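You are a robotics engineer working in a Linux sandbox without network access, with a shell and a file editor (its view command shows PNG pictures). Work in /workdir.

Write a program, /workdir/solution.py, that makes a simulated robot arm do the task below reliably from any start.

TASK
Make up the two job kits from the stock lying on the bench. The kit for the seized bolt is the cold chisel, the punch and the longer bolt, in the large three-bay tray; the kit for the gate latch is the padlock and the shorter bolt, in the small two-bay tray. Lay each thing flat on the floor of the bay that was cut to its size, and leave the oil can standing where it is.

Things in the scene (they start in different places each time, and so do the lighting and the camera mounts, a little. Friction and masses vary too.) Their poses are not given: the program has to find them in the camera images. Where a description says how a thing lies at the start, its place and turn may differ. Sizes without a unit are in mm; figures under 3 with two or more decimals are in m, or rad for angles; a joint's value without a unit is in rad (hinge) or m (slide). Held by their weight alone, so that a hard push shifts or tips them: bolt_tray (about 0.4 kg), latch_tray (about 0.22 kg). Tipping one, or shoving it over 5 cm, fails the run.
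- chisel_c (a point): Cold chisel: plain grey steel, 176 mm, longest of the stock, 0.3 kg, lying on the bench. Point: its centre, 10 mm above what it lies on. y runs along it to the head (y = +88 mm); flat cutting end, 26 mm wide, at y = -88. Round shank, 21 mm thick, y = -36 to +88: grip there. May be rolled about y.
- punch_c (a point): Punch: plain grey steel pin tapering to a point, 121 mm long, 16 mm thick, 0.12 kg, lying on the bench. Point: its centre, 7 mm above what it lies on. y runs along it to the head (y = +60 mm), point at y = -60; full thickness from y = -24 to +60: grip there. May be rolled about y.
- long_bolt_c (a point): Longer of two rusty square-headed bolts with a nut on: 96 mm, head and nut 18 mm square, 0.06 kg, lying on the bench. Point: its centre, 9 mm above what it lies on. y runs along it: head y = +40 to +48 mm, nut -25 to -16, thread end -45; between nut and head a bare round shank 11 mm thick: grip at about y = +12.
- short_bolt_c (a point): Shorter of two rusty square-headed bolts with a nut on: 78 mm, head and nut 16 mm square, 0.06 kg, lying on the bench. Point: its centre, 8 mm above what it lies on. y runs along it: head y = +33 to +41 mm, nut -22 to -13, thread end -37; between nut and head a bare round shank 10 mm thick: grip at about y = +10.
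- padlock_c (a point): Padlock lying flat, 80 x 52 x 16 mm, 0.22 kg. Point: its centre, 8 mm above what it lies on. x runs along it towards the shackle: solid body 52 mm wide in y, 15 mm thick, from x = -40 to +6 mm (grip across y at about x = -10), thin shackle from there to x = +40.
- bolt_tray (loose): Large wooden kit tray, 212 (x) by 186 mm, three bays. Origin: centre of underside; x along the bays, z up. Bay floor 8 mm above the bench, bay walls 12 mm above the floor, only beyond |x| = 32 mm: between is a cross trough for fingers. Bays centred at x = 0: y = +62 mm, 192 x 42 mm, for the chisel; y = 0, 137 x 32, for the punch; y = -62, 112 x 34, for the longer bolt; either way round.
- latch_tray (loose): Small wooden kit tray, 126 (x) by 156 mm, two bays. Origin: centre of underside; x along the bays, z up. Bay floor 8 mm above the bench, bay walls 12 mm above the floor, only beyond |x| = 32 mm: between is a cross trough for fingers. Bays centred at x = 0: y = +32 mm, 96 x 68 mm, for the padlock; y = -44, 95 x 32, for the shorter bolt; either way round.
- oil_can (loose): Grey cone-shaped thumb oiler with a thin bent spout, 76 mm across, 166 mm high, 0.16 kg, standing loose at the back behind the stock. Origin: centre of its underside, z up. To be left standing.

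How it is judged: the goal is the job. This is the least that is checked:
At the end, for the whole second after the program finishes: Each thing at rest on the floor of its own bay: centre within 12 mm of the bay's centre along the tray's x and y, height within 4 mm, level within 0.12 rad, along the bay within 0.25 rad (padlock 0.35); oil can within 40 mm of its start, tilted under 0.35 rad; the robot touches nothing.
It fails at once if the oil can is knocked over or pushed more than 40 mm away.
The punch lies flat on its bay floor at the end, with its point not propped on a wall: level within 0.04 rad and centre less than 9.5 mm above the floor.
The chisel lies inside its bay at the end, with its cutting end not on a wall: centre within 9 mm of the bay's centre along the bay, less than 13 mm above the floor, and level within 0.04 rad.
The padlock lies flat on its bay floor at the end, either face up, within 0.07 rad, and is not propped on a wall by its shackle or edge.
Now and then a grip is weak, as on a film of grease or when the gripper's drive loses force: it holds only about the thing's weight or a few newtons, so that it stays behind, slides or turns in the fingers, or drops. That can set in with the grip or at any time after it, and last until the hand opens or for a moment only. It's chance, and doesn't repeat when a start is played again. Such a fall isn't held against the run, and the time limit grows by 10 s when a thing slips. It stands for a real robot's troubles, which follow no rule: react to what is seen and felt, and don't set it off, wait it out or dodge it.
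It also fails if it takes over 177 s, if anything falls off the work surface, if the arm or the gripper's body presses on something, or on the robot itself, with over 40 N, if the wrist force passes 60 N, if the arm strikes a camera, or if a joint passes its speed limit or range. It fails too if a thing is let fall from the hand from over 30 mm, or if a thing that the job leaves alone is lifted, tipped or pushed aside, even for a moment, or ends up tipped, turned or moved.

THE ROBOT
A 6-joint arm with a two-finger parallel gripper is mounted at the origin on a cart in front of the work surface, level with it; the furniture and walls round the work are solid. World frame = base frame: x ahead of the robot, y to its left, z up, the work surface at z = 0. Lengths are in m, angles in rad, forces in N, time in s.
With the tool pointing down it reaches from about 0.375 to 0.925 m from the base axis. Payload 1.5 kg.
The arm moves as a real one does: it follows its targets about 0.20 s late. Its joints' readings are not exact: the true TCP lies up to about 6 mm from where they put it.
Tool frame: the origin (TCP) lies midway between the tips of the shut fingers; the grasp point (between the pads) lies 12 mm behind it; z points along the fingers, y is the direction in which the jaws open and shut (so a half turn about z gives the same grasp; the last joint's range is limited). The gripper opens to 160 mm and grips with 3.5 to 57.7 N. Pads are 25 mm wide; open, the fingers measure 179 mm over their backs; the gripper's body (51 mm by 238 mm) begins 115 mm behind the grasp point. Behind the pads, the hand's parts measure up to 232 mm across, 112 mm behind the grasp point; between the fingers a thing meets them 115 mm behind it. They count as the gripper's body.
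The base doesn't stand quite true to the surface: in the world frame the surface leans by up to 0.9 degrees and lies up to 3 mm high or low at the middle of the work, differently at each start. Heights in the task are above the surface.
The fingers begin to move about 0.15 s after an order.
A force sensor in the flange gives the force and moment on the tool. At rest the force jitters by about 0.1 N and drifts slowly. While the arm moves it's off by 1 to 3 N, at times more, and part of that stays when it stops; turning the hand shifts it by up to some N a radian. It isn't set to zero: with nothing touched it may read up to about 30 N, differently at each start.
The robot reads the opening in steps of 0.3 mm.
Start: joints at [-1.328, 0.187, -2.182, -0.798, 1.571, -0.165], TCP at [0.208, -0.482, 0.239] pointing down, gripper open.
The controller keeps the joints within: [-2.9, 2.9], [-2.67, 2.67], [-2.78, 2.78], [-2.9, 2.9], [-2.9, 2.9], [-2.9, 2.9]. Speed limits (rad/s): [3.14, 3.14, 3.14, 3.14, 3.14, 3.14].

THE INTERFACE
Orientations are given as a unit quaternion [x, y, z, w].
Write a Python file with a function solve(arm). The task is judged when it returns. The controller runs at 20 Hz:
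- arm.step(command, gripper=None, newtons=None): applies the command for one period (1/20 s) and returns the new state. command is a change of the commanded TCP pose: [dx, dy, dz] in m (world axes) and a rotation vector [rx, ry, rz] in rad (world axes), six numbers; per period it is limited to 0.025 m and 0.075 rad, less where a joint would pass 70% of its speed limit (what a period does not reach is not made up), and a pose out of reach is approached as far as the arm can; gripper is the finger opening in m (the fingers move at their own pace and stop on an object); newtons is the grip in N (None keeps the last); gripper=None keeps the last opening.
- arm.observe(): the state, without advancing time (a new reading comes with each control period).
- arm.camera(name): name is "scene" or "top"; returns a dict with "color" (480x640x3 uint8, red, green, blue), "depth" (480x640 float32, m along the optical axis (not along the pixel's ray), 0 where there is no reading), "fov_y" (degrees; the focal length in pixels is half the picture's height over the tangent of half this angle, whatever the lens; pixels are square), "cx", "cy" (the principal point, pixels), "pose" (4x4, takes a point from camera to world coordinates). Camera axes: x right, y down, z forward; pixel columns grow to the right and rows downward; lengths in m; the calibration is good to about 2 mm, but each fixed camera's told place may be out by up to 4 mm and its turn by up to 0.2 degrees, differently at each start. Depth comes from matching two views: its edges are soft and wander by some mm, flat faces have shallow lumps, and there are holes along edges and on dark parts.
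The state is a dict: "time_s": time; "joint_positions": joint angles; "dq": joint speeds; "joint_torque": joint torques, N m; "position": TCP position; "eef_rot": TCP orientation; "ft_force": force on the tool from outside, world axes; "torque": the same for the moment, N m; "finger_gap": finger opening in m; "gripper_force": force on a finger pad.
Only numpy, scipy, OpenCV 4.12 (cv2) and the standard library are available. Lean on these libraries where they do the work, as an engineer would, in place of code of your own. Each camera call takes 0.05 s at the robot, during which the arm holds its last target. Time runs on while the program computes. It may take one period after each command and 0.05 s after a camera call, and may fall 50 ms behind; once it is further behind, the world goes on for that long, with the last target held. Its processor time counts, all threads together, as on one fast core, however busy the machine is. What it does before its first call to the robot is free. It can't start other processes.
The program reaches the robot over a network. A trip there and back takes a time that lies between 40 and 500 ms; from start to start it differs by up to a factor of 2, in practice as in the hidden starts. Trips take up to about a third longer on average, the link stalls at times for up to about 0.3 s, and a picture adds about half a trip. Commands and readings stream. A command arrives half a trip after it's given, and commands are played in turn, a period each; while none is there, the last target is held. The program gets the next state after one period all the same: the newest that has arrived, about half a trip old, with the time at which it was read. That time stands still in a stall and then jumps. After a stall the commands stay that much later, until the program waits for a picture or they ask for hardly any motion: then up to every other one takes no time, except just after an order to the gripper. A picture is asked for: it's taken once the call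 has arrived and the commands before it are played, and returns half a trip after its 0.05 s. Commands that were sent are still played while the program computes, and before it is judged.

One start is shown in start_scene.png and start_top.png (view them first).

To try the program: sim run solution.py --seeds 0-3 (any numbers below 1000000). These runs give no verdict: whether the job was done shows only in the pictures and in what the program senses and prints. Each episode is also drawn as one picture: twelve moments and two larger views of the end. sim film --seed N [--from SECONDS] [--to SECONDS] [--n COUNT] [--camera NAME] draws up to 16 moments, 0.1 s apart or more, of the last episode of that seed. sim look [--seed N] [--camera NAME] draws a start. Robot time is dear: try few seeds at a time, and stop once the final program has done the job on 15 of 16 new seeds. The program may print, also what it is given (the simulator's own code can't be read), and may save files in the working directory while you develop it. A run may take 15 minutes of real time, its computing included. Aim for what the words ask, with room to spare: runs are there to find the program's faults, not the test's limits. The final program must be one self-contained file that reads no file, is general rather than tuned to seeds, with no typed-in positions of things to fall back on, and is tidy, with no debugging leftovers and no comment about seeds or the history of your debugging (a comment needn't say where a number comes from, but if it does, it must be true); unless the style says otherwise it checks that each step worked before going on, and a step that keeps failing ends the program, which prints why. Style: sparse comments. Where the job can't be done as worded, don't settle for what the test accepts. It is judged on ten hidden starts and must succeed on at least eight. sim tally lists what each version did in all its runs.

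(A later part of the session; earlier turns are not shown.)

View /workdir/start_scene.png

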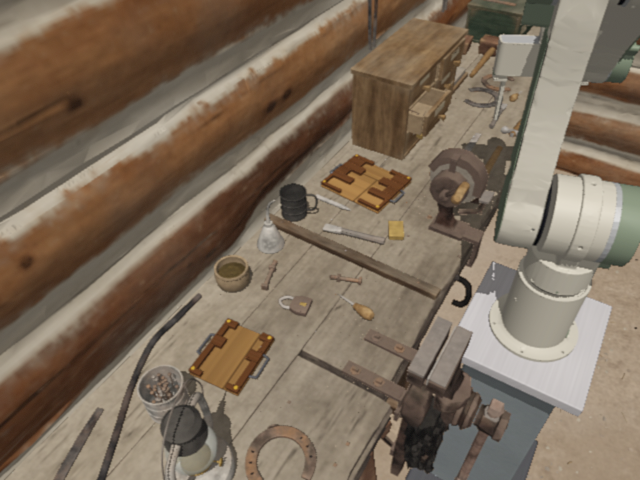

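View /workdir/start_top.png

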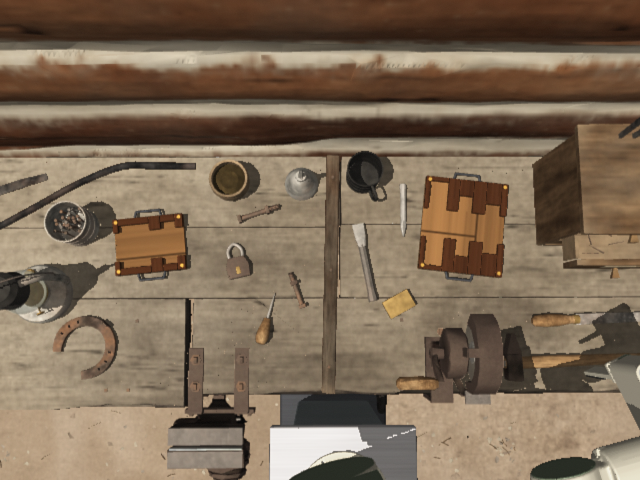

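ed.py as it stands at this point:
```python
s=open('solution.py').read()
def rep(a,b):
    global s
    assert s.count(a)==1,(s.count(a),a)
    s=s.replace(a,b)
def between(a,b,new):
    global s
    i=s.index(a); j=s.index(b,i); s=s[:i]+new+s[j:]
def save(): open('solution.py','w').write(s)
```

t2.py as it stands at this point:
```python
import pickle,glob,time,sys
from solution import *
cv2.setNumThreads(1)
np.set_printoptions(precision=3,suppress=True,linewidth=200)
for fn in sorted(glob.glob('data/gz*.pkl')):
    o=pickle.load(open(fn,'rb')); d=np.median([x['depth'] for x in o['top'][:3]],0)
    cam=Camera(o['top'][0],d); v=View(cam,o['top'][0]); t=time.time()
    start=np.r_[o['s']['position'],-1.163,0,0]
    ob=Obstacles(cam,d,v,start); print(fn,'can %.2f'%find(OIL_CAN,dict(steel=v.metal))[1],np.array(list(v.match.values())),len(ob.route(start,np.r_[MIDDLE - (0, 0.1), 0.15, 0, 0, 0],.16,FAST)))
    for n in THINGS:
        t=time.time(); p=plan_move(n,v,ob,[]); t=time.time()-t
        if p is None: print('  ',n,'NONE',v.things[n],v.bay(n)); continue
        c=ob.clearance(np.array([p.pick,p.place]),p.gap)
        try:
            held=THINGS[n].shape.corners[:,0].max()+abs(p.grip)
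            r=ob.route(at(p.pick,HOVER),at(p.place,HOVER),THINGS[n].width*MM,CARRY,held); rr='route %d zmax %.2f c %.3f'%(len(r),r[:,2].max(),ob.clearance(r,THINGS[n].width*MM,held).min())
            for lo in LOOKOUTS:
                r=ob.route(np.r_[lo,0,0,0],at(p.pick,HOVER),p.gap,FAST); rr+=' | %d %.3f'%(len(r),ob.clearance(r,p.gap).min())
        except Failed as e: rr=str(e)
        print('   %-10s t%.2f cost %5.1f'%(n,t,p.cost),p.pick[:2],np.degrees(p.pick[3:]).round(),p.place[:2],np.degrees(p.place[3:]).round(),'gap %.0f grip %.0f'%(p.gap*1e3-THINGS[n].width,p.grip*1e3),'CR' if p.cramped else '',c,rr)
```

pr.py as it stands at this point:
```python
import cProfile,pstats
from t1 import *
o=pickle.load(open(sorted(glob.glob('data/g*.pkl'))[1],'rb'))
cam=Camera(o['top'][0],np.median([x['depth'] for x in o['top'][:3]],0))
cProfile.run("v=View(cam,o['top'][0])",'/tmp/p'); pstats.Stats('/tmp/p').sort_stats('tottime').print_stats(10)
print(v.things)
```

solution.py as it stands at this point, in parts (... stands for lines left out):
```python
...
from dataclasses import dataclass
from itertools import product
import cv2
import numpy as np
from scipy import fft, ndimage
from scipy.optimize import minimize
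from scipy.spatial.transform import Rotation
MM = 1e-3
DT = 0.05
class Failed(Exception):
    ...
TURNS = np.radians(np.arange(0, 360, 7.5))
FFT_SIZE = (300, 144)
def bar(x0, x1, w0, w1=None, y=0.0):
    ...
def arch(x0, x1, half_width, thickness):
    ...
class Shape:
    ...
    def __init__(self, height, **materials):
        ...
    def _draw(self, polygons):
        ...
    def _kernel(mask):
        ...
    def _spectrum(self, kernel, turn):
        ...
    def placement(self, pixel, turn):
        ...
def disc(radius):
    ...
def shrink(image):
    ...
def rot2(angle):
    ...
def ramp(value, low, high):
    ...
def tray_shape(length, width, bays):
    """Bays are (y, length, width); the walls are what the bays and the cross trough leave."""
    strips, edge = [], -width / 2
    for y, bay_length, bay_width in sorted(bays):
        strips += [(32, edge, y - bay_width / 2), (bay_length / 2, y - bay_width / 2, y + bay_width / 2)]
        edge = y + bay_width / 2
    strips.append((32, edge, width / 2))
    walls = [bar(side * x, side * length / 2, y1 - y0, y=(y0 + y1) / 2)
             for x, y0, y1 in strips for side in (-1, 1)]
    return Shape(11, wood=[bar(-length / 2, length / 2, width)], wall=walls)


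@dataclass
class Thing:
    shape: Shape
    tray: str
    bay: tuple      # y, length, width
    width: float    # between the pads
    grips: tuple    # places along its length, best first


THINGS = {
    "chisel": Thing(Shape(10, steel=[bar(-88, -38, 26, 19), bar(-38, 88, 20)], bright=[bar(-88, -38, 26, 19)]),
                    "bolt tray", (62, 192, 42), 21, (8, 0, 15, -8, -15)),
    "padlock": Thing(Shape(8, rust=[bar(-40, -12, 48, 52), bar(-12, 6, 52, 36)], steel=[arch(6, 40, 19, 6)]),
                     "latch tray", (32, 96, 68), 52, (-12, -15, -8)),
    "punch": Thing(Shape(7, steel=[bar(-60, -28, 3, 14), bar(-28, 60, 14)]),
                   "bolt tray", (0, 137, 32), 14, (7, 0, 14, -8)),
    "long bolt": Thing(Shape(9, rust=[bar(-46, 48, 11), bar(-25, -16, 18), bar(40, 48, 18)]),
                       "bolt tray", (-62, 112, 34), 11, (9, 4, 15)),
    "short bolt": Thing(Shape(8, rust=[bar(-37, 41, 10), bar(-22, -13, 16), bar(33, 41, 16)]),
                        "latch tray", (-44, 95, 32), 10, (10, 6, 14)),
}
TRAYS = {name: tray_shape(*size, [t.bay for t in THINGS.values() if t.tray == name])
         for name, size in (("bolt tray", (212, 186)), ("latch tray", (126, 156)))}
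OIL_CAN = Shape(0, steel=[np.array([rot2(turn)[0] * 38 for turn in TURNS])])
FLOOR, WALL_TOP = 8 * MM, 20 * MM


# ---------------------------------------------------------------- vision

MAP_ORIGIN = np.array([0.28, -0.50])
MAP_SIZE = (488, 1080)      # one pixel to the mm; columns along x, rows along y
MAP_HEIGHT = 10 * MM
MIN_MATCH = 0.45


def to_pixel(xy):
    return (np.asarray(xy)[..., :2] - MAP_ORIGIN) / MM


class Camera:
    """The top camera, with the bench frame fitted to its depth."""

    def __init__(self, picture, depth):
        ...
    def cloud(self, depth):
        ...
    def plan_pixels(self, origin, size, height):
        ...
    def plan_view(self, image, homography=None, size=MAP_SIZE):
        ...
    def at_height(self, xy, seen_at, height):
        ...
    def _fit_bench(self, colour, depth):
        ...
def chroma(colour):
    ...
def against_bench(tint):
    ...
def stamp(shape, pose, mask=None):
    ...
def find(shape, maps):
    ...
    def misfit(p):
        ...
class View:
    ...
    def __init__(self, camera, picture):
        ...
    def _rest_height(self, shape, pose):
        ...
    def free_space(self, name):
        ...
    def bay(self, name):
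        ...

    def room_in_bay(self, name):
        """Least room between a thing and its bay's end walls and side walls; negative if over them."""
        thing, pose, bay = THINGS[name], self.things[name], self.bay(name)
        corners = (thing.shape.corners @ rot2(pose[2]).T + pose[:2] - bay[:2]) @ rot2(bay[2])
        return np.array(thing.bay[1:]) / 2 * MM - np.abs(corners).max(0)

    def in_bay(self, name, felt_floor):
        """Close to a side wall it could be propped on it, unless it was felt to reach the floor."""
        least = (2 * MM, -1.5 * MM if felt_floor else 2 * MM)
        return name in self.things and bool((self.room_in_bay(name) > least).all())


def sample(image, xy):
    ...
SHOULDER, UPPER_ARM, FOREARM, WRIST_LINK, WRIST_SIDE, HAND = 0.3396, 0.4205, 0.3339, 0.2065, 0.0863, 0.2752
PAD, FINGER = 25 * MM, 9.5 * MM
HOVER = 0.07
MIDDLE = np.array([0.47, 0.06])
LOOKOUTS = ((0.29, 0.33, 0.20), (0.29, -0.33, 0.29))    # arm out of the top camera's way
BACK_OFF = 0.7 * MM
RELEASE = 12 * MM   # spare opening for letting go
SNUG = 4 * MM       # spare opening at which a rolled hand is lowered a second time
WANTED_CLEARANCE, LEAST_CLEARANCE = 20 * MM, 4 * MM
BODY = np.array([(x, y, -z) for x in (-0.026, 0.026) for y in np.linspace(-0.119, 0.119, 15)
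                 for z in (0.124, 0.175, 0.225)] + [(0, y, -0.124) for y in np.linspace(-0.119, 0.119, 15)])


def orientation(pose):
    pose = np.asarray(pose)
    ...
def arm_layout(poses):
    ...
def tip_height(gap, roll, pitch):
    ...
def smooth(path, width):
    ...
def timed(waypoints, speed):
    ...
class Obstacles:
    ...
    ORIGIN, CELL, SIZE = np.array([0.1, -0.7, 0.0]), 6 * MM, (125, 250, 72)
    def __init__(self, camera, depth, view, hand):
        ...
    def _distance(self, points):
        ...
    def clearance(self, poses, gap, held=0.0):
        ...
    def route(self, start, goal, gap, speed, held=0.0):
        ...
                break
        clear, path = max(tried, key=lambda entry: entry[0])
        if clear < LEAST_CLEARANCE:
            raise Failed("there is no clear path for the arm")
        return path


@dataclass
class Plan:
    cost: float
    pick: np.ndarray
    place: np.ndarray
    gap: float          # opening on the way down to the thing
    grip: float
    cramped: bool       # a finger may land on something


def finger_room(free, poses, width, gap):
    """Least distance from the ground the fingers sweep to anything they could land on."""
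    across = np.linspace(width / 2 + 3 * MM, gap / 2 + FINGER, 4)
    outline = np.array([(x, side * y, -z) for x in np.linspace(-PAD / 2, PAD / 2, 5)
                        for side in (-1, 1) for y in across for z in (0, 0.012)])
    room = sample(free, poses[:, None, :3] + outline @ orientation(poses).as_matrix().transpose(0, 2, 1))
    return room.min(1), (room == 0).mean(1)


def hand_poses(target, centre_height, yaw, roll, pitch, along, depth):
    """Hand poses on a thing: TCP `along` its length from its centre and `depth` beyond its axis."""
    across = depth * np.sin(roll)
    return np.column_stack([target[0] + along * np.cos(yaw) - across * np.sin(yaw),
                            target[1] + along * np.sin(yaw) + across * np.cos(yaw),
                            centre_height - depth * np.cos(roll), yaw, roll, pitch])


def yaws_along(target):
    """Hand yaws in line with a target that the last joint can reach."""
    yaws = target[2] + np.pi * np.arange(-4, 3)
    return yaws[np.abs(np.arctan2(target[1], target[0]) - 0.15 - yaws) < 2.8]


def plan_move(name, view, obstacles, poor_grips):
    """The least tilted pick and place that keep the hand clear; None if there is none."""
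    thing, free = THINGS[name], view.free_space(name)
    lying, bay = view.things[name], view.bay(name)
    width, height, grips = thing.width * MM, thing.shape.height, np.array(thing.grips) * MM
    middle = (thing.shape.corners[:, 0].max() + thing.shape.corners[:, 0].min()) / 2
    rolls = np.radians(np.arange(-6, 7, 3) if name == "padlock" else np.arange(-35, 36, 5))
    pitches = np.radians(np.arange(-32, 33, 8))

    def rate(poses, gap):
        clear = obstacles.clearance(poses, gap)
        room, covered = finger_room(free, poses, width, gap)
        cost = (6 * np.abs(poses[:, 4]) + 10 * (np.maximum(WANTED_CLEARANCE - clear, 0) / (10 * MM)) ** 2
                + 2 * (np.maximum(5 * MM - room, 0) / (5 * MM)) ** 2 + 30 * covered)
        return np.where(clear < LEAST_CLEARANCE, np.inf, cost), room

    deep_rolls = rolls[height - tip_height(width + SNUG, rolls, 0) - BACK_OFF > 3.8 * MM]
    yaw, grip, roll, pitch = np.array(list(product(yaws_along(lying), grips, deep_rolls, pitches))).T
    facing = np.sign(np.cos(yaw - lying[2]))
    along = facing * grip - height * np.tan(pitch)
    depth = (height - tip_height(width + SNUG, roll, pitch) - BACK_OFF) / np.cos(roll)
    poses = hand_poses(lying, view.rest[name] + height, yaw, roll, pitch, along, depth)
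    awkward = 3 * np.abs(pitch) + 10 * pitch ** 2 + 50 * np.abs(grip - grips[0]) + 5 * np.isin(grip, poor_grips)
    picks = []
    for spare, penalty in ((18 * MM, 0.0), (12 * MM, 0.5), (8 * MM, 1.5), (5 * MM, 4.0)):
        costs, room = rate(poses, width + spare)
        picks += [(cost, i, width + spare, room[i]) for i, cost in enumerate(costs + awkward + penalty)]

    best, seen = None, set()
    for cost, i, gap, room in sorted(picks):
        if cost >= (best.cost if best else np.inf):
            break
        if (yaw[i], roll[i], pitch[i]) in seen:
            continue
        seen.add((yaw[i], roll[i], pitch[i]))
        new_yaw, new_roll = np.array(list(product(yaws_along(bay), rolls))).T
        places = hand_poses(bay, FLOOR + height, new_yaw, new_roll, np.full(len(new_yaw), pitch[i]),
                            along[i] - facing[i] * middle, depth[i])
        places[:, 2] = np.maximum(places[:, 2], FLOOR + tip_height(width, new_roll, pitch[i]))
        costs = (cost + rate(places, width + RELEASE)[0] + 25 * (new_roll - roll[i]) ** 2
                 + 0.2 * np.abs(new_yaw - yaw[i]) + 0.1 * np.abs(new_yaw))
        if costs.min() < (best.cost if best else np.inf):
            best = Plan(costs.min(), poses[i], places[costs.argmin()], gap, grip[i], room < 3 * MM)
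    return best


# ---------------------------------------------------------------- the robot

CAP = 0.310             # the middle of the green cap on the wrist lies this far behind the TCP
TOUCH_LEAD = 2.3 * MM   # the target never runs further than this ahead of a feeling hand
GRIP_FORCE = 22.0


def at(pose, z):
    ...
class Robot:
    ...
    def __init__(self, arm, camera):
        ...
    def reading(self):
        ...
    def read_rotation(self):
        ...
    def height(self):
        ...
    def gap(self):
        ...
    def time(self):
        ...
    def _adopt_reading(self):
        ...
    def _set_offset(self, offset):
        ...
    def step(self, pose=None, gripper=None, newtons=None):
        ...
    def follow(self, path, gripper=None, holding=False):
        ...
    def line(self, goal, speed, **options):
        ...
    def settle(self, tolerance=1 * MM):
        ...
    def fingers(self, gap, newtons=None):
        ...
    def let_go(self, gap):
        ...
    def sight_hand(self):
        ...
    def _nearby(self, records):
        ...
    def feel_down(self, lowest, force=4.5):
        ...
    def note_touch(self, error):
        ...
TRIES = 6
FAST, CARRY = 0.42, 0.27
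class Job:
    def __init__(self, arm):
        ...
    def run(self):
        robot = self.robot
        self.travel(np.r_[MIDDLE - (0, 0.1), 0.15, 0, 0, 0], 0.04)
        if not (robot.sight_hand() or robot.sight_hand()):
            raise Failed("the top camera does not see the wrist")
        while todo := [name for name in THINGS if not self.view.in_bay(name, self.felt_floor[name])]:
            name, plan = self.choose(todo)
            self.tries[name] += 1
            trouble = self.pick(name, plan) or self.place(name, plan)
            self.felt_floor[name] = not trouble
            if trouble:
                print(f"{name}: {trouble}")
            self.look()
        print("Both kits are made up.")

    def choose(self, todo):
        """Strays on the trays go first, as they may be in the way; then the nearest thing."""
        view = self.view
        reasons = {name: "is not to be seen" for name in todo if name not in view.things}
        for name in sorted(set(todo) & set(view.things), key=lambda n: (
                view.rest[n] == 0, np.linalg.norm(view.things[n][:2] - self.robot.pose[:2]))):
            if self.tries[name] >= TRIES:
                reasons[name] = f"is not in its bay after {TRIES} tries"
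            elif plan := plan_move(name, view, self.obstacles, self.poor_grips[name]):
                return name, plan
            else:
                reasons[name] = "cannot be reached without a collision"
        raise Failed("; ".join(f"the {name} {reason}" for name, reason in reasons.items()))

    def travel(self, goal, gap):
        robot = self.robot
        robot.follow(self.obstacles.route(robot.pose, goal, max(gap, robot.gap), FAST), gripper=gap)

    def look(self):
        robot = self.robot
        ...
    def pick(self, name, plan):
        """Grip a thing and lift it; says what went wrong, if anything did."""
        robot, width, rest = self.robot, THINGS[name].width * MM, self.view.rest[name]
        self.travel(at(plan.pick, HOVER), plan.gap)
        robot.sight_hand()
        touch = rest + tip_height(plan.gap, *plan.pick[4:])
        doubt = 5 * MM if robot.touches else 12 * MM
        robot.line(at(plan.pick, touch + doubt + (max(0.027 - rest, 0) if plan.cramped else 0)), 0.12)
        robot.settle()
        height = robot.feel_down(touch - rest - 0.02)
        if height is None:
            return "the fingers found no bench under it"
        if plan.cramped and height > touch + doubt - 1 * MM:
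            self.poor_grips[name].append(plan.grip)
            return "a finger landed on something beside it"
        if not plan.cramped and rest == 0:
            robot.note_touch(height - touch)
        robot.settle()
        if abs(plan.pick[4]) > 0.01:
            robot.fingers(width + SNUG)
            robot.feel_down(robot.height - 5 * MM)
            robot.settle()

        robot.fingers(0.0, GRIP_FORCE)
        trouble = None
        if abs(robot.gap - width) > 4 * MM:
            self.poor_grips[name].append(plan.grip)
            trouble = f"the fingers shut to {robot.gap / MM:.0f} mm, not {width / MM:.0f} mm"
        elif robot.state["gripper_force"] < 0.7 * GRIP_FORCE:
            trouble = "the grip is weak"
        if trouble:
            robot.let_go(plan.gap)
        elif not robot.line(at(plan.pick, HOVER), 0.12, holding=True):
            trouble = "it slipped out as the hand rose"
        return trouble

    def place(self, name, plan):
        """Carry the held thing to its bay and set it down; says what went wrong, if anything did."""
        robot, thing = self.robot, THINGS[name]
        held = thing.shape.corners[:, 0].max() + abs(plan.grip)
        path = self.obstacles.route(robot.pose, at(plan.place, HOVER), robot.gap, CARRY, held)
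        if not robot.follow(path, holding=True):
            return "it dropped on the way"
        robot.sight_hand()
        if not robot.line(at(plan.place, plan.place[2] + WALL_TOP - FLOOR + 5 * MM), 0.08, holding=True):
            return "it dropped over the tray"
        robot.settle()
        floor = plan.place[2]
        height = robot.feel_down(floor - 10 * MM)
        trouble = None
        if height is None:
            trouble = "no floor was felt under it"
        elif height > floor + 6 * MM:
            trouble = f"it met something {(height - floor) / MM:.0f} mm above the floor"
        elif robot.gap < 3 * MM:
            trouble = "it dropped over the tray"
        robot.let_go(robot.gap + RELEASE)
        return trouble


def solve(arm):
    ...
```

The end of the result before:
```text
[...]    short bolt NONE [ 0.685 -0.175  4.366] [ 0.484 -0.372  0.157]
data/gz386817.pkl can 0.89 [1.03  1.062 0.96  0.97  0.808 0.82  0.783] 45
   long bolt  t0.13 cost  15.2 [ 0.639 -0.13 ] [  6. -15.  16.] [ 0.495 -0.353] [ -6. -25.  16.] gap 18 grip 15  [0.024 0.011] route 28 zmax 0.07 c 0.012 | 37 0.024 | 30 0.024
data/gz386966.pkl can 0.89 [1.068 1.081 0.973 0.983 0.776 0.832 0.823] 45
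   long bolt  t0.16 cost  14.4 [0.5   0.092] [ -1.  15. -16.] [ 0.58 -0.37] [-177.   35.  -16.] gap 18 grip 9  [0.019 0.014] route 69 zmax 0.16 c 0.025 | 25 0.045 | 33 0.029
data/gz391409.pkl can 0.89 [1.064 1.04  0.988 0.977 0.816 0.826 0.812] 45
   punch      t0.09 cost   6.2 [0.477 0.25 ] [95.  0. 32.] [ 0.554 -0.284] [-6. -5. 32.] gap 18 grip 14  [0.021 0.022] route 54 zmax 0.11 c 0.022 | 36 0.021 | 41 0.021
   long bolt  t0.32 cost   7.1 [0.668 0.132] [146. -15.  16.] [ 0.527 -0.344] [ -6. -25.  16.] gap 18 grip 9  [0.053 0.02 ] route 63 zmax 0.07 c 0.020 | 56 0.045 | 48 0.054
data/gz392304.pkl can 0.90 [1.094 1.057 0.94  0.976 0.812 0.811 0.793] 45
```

```bash
cd /workdir; cat > t6.py <<'E'
import pickle,glob,sys
from solution import *
def draw(cam,pic,v):
    im=np.ascontiguousarray(cam.plan_view(pic['color'])[...,::-1].astype('u1'))
    for n,p in list(v.trays.items())+list(v.things.items()):
        s=TRAYS[n] if n in TRAYS else THINGS[n].shape
        cs,_=cv2.findContours((stamp(s,p)>.5).astype('u1'),cv2.RETR_LIST,cv2.CHAIN_APPROX_NONE); cv2.drawContours(im,cs,-1,(0,255,0),1)
        a=to_pixel(p); cv2.line(im,tuple(a.astype(int)),tuple((a+20*rot2(p[2])[:,0]).astype(int)),(0,0,255),1)
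    cs,_=cv2.findContours(v.clutter.astype('u1'),cv2.RETR_LIST,cv2.CHAIN_APPROX_NONE); cv2.drawContours(im,cs,-1,(255,0,255),1)
    return np.ascontiguousarray(im.transpose(1,0,2)[::-1,::-1][:,40:-40])
if __name__=='__main__':
  ims=[]
  for k in sys.argv[1:]:
    o=pickle.load(open('data/gz%s.pkl'%k,'rb')); cam=Camera(o['top'][0],np.median([x['depth'] for x in o['top'][:3]],0))
    im=draw(cam,o['top'][0],View(cam,o['top'][0])); cv2.putText(im,k,(5,15),0,.5,(0,0,255)); ims.append(im)
  cv2.imwrite('a.png',np.vstack([np.hstack(ims[i:i+2]) for i in range(0,len(ims),2)]))
E
python3 t6.py 391409 381771 350162 349283 350115 343696
```

View /workdir/a.png

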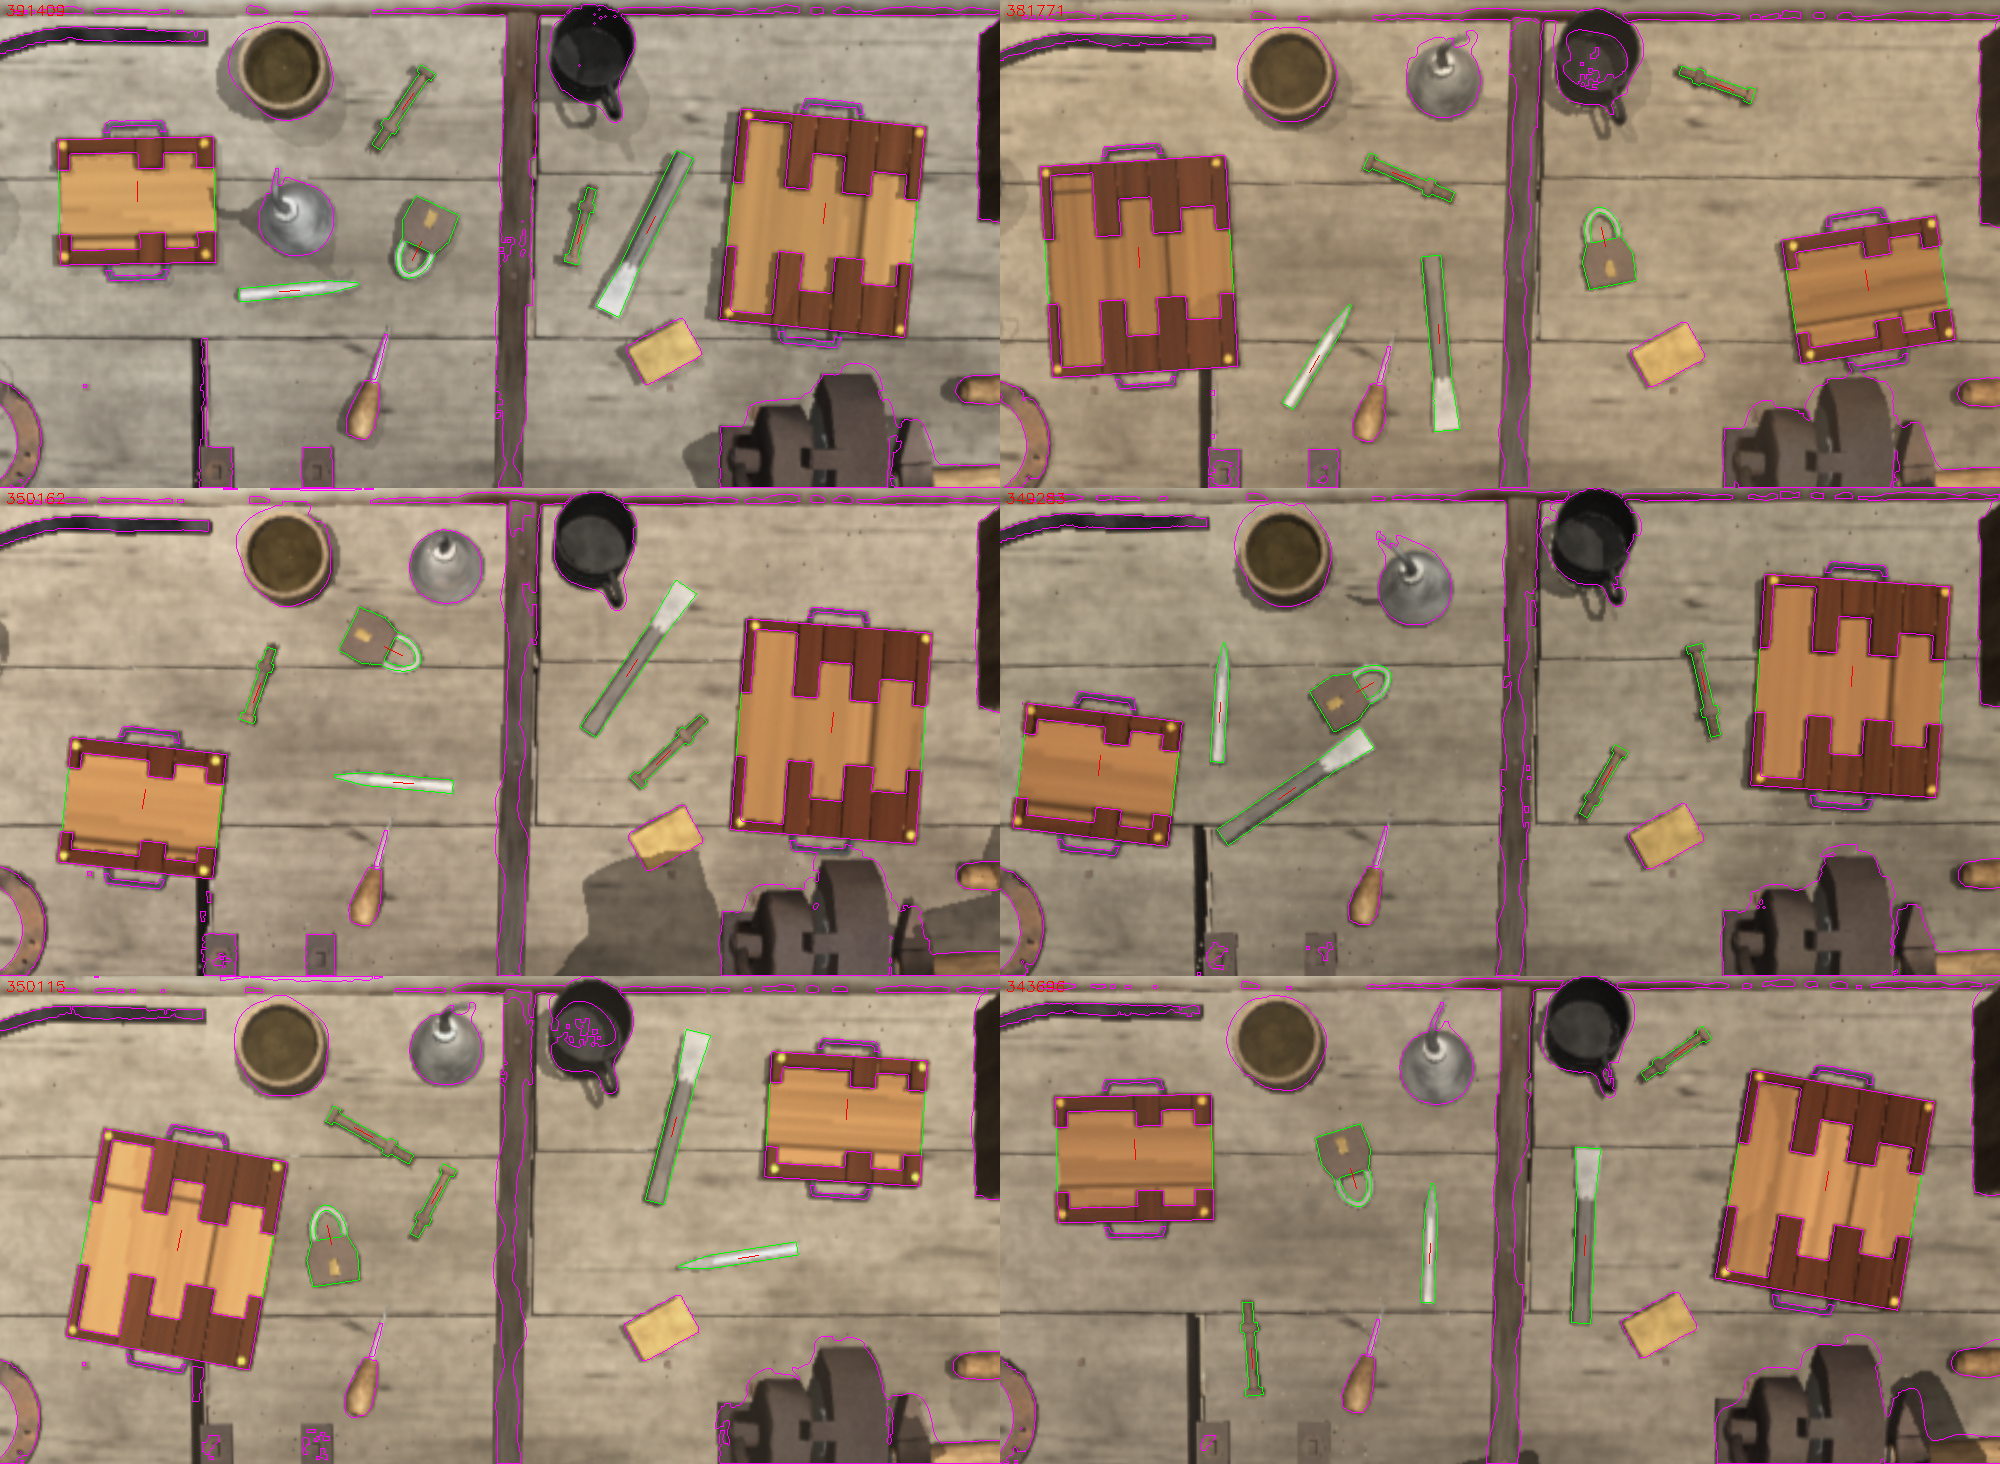

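```bash
cd /workdir; python3 - <<'E'
from ed import *
between("@dataclass\nclass Plan","def finger_room",'''@dataclass
class Plan:
    cost: float
    pick: np.ndarray
    place: np.ndarray
    hold: Hold
    grip: float
    gap: float          # opening on the way down to the thing
    cramped: bool       # a finger may land on something


''')
between("@dataclass\nclass Thing","TRAYS = {",'''@dataclass
class Hold:
    """A way to grip a thing."""
    turn: float     # of the hand from the thing's length
    width: float    # between the pads
    grips: tuple    # places for the pads, sideways from the thing's centre, best first
    roll: float     # most degrees that the hand may roll


class Thing:
    def __init__(self, shape, tray, bay, width, grips, roll=35):
        self.shape, self.tray = shape, tray
        self.bay_y, self.bay_size = bay[0] * MM, np.array(bay[1:]) * MM
        ends = shape.corners[:, 0].min(), shape.corners[:, 0].max()
        self.length, self.middle = ends[1] - ends[0], np.mean(ends)
        self.holds = [Hold(0.0, width * MM, np.array(grips) * MM - self.middle, roll)]
        if self.length < 0.135:
            self.holds.append(Hold(np.pi / 2, self.length, np.array([0, 4, -4, 8, -8]) * MM, 0))

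    def midpoint(self, pose):
        return np.r_[pose[:2] + self.middle * rot2(pose[2])[:, 0], pose[2]]


THINGS = {
    "chisel": Thing(Shape(10, steel=[bar(-88, -38, 26, 19), bar(-38, 88, 20)], bright=[bar(-88, -38, 26, 19)]),
                    "bolt tray", bay=(62, 192, 42), width=21, grips=(8, 0, 15, -8, -15, 28, 42)),
    "padlock": Thing(Shape(8, rust=[bar(-40, -12, 48, 52), bar(-12, 6, 52, 36)], steel=[arch(6, 40, 19, 6)]),
                     "latch tray", bay=(32, 96, 68), width=52, grips=(-12, -15, -8), roll=6),
    "punch": Thing(Shape(7, steel=[bar(-60, -28, 3, 14), bar(-28, 60, 14)]),
                   "bolt tray", bay=(0, 137, 32), width=14, grips=(7, 0, 14, -8, 28)),
    "long bolt": Thing(Shape(9, rust=[bar(-46, 48, 11), bar(-25, -16, 18), bar(40, 48, 18)]),
                       "bolt tray", bay=(-62, 112, 34), width=11, grips=(10, 6, 15)),
    "short bolt": Thing(Shape(8, rust=[bar(-37, 41, 10), bar(-22, -13, 16), bar(33, 41, 16)]),
                        "latch tray", bay=(-44, 95, 32), width=10, grips=(10, 7, 13)),
}
''')
rep("    grips: tuple    # places for the pads, sideways from the thing's centre, best first","    grips: np.ndarray   # places for the pads from the thing's midpoint, best first")
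rep("    turn: float     # of","    turn: float         # of"); rep("    width: float    # between","    width: float        # between"); rep("    roll: float     # most","    roll: float         # most")
rep("self.bay_y, self.bay_size = bay[0] * MM, np.array(bay[1:]) * MM","self.bay = bay      # y, length, width")
rep('''    def in_bay(''','''    def bay_taken(self, name):
        length, width = THINGS[name].bay[1:]
        spots = np.array(list(product(np.linspace(-length, length, 30), np.linspace(-width, width, 6)))) * 0.4 * MM
        bay = self.bay(name)
        return any(sample(mask, bay[:2] + spots @ rot2(bay[2]).T).max() > 0.5
                   for other, mask in self.outlines.items() if other != name)

    def in_bay(''')
between("def plan_move(","# ---------------------------------------------------------------- the robot",'''def plan_move(thing, hold, source, rest, target, floor, free, obstacles, poor_grips=()):
    """The least tilted pick and place, midpoint to midpoint, that keep the hand clear; or None."""
    source, target = source + (0, 0, hold.turn), target + (0, 0, hold.turn)
    width, height = hold.width, thing.shape.height
    rolls = np.radians([r for r in (0, 3, 6, 10, 15, 20, 25, 30, 35) if r <= hold.roll])
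    rolls, pitches = np.r_[rolls, -rolls[1:]], np.radians(np.arange(-32, 33, 8))

    def rate(poses, gap):
        clear = obstacles.clearance(poses, gap)
        room, covered = finger_room(free, poses, width, gap)
        cost = (6 * np.abs(poses[:, 4]) + 10 * (np.maximum(WANTED_CLEARANCE - clear, 0) / (10 * MM)) ** 2
                + 2 * (np.maximum(5 * MM - room, 0) / (5 * MM)) ** 2 + 60 * covered)
        return np.where(clear < LEAST_CLEARANCE, np.inf, cost), room

    def bite(roll):
        """How far below the thing's axis the pads of a rolled hand can reach."""
        return height - tip_height(width + SNUG, roll, 0) - BACK_OFF

    options = product(yaws_along(source), hold.grips, rolls[bite(rolls) > 2.4 * MM], pitches)
    yaw, grip, roll, pitch = np.array(list(options)).T
    along = np.sign(np.cos(yaw - source[2])) * grip - height * np.tan(pitch)
    depth = (height - tip_height(width + SNUG, roll, pitch) - BACK_OFF) / np.cos(roll)
    poses = hand_poses(source, rest + height, yaw, roll, pitch, along, depth)
    awkward = (3 * np.abs(pitch) + 10 * pitch ** 2 + 80 * np.abs(grip - hold.grips[0]) + 15 * (bite(roll) < 3.8 * MM)
               + sum(5 * (grip == poor) + 3 for turn, poor in poor_grips if turn == hold.turn))
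    clear = obstacles.clearance(poses, width + 5 * MM) >= LEAST_CLEARANCE
    yaw, grip, roll, pitch, along, depth, poses, awkward = (
        values[clear] for values in (yaw, grip, roll, pitch, along, depth, poses, awkward))
    if not clear.any():
        return None
    picks = []
    for spare, penalty in ((18 * MM, 0.0), (12 * MM, 0.5), (8 * MM, 1.5), (5 * MM, 4.0)):
        costs, room = rate(poses, width + spare)
        picks += [(cost, i, width + spare, room[i]) for i, cost in enumerate(costs + awkward + penalty)]

    best, seen = None, set()
    for cost, i, gap, room in sorted(picks):
        if cost >= (best.cost if best else np.inf):
            break
        if (yaw[i], roll[i], pitch[i]) in seen:
            continue
        seen.add((yaw[i], roll[i], pitch[i]))
        new_yaw, new_roll = np.array(list(product(yaws_along(target), rolls))).T
        places = hand_poses(target, floor + height, new_yaw, new_roll, np.full(len(new_yaw), pitch[i]),
                            along[i], depth[i])
        places[:, 2] = np.maximum(places[:, 2], floor + tip_height(width, new_roll, pitch[i]))
        costs, room_there = rate(places, width + RELEASE)
        costs += cost + 25 * (new_roll - roll[i]) ** 2 + 0.2 * np.abs(new_yaw - yaw[i]) + 0.1 * np.abs(new_yaw)
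        costs[room_there == 0] = np.inf
        if costs.min() < (best.cost if best else np.inf):
            best = Plan(costs.min(), poses[i], places[costs.argmin()], hold, grip[i], gap, room < 3 * MM)
    return best


def clear_spot(thing, view, free, obstacles):
    """The most open place on the bench to lay a thing along x and take hold of it afresh; or None."""
    room = np.ones((round(thing.holds[0].width / MM) + 60, round(thing.length / MM) + 50), np.uint8)
    fits = cv2.erode(((free > 0) & (view.ground == 0)).astype(np.uint8), room)
    spots = np.mgrid[0.42:0.62:0.02, -0.3:0.45:0.02].reshape(2, -1).T
    spots = spots[sample(fits, spots) > 0]
    if not len(spots):
        return None
    clear = np.min([obstacles.clearance(np.c_[spots, np.tile([0, yaw, 0, 0], (len(spots), 1))], 0.1)
                    for yaw in (0, np.pi / 2)], axis=0)
    return np.r_[spots[np.argmax(np.minimum(clear, 0.06) - 0.05 * np.linalg.norm(spots - MIDDLE, axis=1))], 0]


def plan_for(name, view, obstacles, poor_grips):
    """Straight to the bay if that is easy; otherwise, if it helps, to a clear spot first."""
    thing, free, bay = THINGS[name], view.free_space(name), view.bay(name)
    source = thing.midpoint(view.things[name]), view.rest[name]
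    plans = [plan_move(thing, thing.holds[0], *source, bay, FLOOR, free, obstacles, poor_grips)]
    if not plans[0] or plans[0].cost > DETOUR_COST:
        spot = clear_spot(thing, view, free, obstacles)
        onward = spot is not None and plan_move(thing, thing.holds[0], spot, 0.0, bay, FLOOR, free, obstacles)
        for hold in thing.holds if onward else ():
            if plan := plan_move(thing, hold, *source, spot, 0.0, free, obstacles, poor_grips):
                plan.cost += DETOUR_COST + onward.cost + hold.turn
                plans.append(plan)
    return min(filter(None, plans), key=lambda plan: plan.cost, default=None)


''')
rep("WANTED_CLEARANCE, LEAST","DETOUR_COST = 8.0\nWANTED_CLEARANCE, LEAST")
between("    def choose(","    def travel(",'''    def choose(self, todo, last):
        """The thing last handled, as it may have fallen on another; else the nearest that is not hemmed in."""
        view, cramped, reasons = self.view, [], []
        distance = {name: np.linalg.norm(pose[:2] - self.robot.pose[:2]) for name, pose in view.things.items()}
        for name in sorted(todo, key=lambda n: (n != last, distance.get(n, 0))):
            if name not in view.things:
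                reasons.append(f"the {name} is not to be seen")
            elif self.tries[name] >= TRIES:
                reasons.append(f"the {name} is not in its bay after {TRIES} tries")
            elif view.bay_taken(name):
                reasons.append(f"something lies in the {name}'s bay")
            elif not (plan := plan_for(name, view, self.obstacles, self.poor_grips[name])):
                reasons.append(f"the {name} cannot be moved without a collision")
            elif name != last and (plan.cramped or plan.hold.turn):
                cramped.append((name, plan))
            else:
                return name, plan
        if not cramped:
            raise Failed("; ".join(reasons))
        return min(cramped, key=lambda choice: choice[1].cost)

''')
rep('''        while todo :=''','''        name = None
        while todo :=''')
rep("[name for name in THINGS if not self.view.in_bay(name, self.felt_floor[name])]","[n for n in THINGS if not self.view.in_bay(n, self.felt_floor[n])]")
rep("self.choose(todo)","self.choose(todo, name)")
rep("np.r_[MIDDLE - (0, 0.1), 0.15, 0, 0, 0]","np.r_[MIDDLE - (0, 0.1), 0.21, 0, 0, 0]")
rep("THINGS[name].width * MM, self.view.rest[name]","plan.hold.width, self.view.rest[name]")
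import ed
ed.s=ed.s.replace("self.poor_grips[name].append(plan.grip)","self.poor_grips[name].append((plan.hold.turn, plan.grip))")
rep('''        held = thing.shape.corners[:, 0].max() + abs(plan.grip)
''','''        held = abs(plan.grip) + (thing.holds[0].width if plan.hold.turn else thing.length) / 2
''')
rep('''        if trouble:
            robot.let_go(plan.gap)
        elif not robot.line(at(plan.pick, HOVER), 0.12, holding=True):
            trouble = "it slipped out as the hand rose"
        return trouble
''','''        if trouble:
            robot.let_go(plan.gap)
            return trouble
        self.poor_grips[name].clear()
        if not robot.line(at(plan.pick, HOVER), 0.12, holding=True):
            return "it slipped out as the hand rose"
        return None
''')
rep("Carry the held thing to its bay and set it down;","Carry the held thing over and set it down;")
ed.s=ed.s.replace('"it dropped over the tray"','"it dropped on the way down"')
save()
E
cat > t2.py <<'E'
import pickle,glob,time,sys
from solution import *
from multiprocessing import Pool
cv2.setNumThreads(1)
np.set_printoptions(precision=3,suppress=True,linewidth=200)
def one(fn):
    o=pickle.load(open(fn,'rb')); d=np.median([x['depth'] for x in o['top'][:3]],0); out=[]
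    cam=Camera(o['top'][0],d); v=View(cam,o['top'][0])
    start=np.r_[o['s']['position'],-1.163,0,0]; first=np.r_[MIDDLE - (0, 0.1), 0.21, 0, 0, 0]
    ob=Obstacles(cam,d,v,start); c0=ob.clearance(ob.route(start,first,.16,FAST),.16).min()
    if c0<.02: out.append('first %.3f'%c0)
    for n in THINGS:
        t=time.time(); p=plan_for(n,v,ob,[]); t=time.time()-t
        if p is None: out.append('%s %s NONE %s %s'%(fn,n,v.things[n],v.bay(n))); continue
        c=ob.clearance(np.array([p.pick,p.place]),p.gap); w=p.hold.width; cs=[0]
        try:
            held=abs(p.grip)+(THINGS[n].holds[0].width if p.hold.turn else THINGS[n].length)/2
            r=ob.route(at(p.pick,HOVER),at(p.place,HOVER),w,CARRY,held); cs=[ob.clearance(r,w,held).min()]; rr='route %d zmax %.2f'%(len(r),r[:,2].max())
            cs.append(ob.clearance(np.linspace(p.pick,at(p.pick,HOVER),6),w,held).min()); cs.append(ob.clearance(np.linspace(p.place,at(p.place,HOVER),6),w).min())
            for lo in LOOKOUTS:
                r=ob.route(np.r_[lo,0,0,0],at(p.pick,HOVER),p.gap,FAST); cs.append(ob.clearance(r,p.gap).min())
            lo=min(LOOKOUTS,key=lambda l:abs(l[1]-p.place[1])); yaw=min((0,np.pi*np.sign(lo[1])),key=lambda a:abs(a-p.place[3]))
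            cs.append(ob.clearance(ob.route(at(p.place,HOVER),np.r_[lo,yaw,0,0],w+.012,FAST),w+.012).min())
        except Failed as e: rr=str(e)
        if p.cost>11 or min(cs)<.011 or p.cramped or p.place[2]<.007 or 'route' not in rr:
            out.append(' '.join(map(str,(fn[6:-4],'%-10s t%.2f cost %5.1f'%(n,t,p.cost),p.pick[:2],np.degrees(p.pick[3:]).round(),p.place[:2],np.degrees(p.place[3:]).round(),'gap %.0f grip %.0f'%((p.gap-w)*1e3,p.grip*1e3),'CR'*int(p.cramped),'END'*int(p.hold.turn),(c*1e3).round(),rr,(np.array(cs)*1e3).round()))))
    return out
for o in Pool(4).map(one,sorted(glob.glob('data/g*.pkl'))):
    for l in o: print(l)
E
OMP_NUM_THREADS=1 python3 t2.py
```

```text
2177447_941 padlock    t0.06 cost   0.5 [ 0.515 -0.128] [27.  3.  0.] [ 0.445 -0.282] [-4.  0.  0.] gap 18 grip -12   [28. 27.] route 21 zmax 0.07 [10. 28. 27. 94. 44. 40.]
2177811_981 short bolt t0.19 cost  10.3 [0.582 0.196] [-42.   0.   0.] [ 0.42  -0.036] [-90.   0.   0.] gap 18 grip -4  END [21. 50.] route 29 zmax 0.07 [27. 35. 50. 58. 53. 52.]
z336343 short bolt t0.33 cost  14.5 [ 0.565 -0.067] [ 2.  0. 24.] [ 0.469 -0.35 ] [-170.  -30.   24.] gap 18 grip 8   [20. 18.] route 81 zmax 0.16 [18. 20. 18. 36. 34. 18.]
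z343696 short bolt t0.10 cost  14.2 [ 0.694 -0.144] [-55.  10. -32.] [0.596 0.361] [  1.   3. -32.] gap 18 grip 5   [11. 65.] route 63 zmax 0.16 [11. 11. 65. 11. 11. 81.]
z349283 padlock    t0.13 cost  11.1 [0.561 0.189] [121.   0.  16.] [0.49  0.473] [-7.  0. 16.] gap 18 grip -8 CR  [82. 41.] route 43 zmax 0.07 [43. 49. 41. 87. 56. 41.]
z350162 padlock    t0.16 cost  10.0 [0.609 0.155] [-26.   0.   0.] [0.56 0.2 ] [-90.   0.   0.] gap 18 grip 0  END [35. 46.] route 26 zmax 0.07 [38. 35. 46. 44. 44. 53.]
z353364 chisel     t0.30 cost   5.1 [0.394 0.34 ] [88. 10. 16.] [ 0.632 -0.213] [-3.  6. 16.] gap 18 grip 8 CR  [73. 19.] route 59 zmax 0.11 [ 19.  73.  19. 135.  51.  19.]
z359350 padlock    t0.08 cost  10.0 [0.577 0.115] [-5.  0.  0.] [0.58 0.32] [-90.   0.   0.] gap 18 grip 0  END [51. 61.] route 31 zmax 0.07 [52. 51. 62. 57. 42. 62.]
z361731 long bolt  t0.47 cost  18.4 [0.539 0.09 ] [ -9. -15.  24.] [ 0.517 -0.358] [  0. -30.  24.] gap 18 grip 14   [13. 14.] route 43 zmax 0.07 [14. 13. 14. 33. 33. 14.]
z362136 long bolt  t0.32 cost  15.0 [ 0.564 -0.049] [ -5. -15.   8.] [ 0.56  -0.356] [-10. -30.   8.] gap 18 grip 9   [21. 11.] route 31 zmax 0.07 [18. 21. 11. 28. 28. 17.]
z369130 punch      t0.06 cost   2.1 [ 0.686 -0.14 ] [-8.  0. -8.] [ 0.515 -0.304] [-180.    3.   -8.] gap 18 grip 7   [49. 19.] route 55 zmax 0.07 [ 7.  7. 19. 49. 49. 17.]
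z369130 long bolt  t0.57 cost  17.0 [ 0.537 -0.129] [ 57. -15.  24.] [ 0.51  -0.365] [  0. -35.  24.] gap 18 grip 9   [21. 13.] route 26 zmax 0.07 [22. 21. 13. 60. 32. 22.]
z381771 short bolt t0.18 cost  27.4 [ 0.685 -0.177] [-20.   0.  -8.] [0.54  0.219] [-90.   0.  -8.] gap 18 grip 0  END [21. 75.] route 42 zmax 0.07 [21. 21. 75. 21. 21. 88.]
z386817 long bolt  t0.29 cost  14.9 [ 0.644 -0.13 ] [  6. -15.  16.] [ 0.5   -0.353] [ -6. -25.  16.] gap 18 grip 9   [19. 11.] route 28 zmax 0.07 [11. 19. 11. 19. 19. 10.]
z386966 long bolt  t0.53 cost  13.4 [0.499 0.092] [ -1.  15. -16.] [ 0.581 -0.37 ] [-177.   35.  -16.] gap 18 grip 9   [20. 15.] route 69 zmax 0.16 [25. 20. 15. 45. 28. 24.]
```

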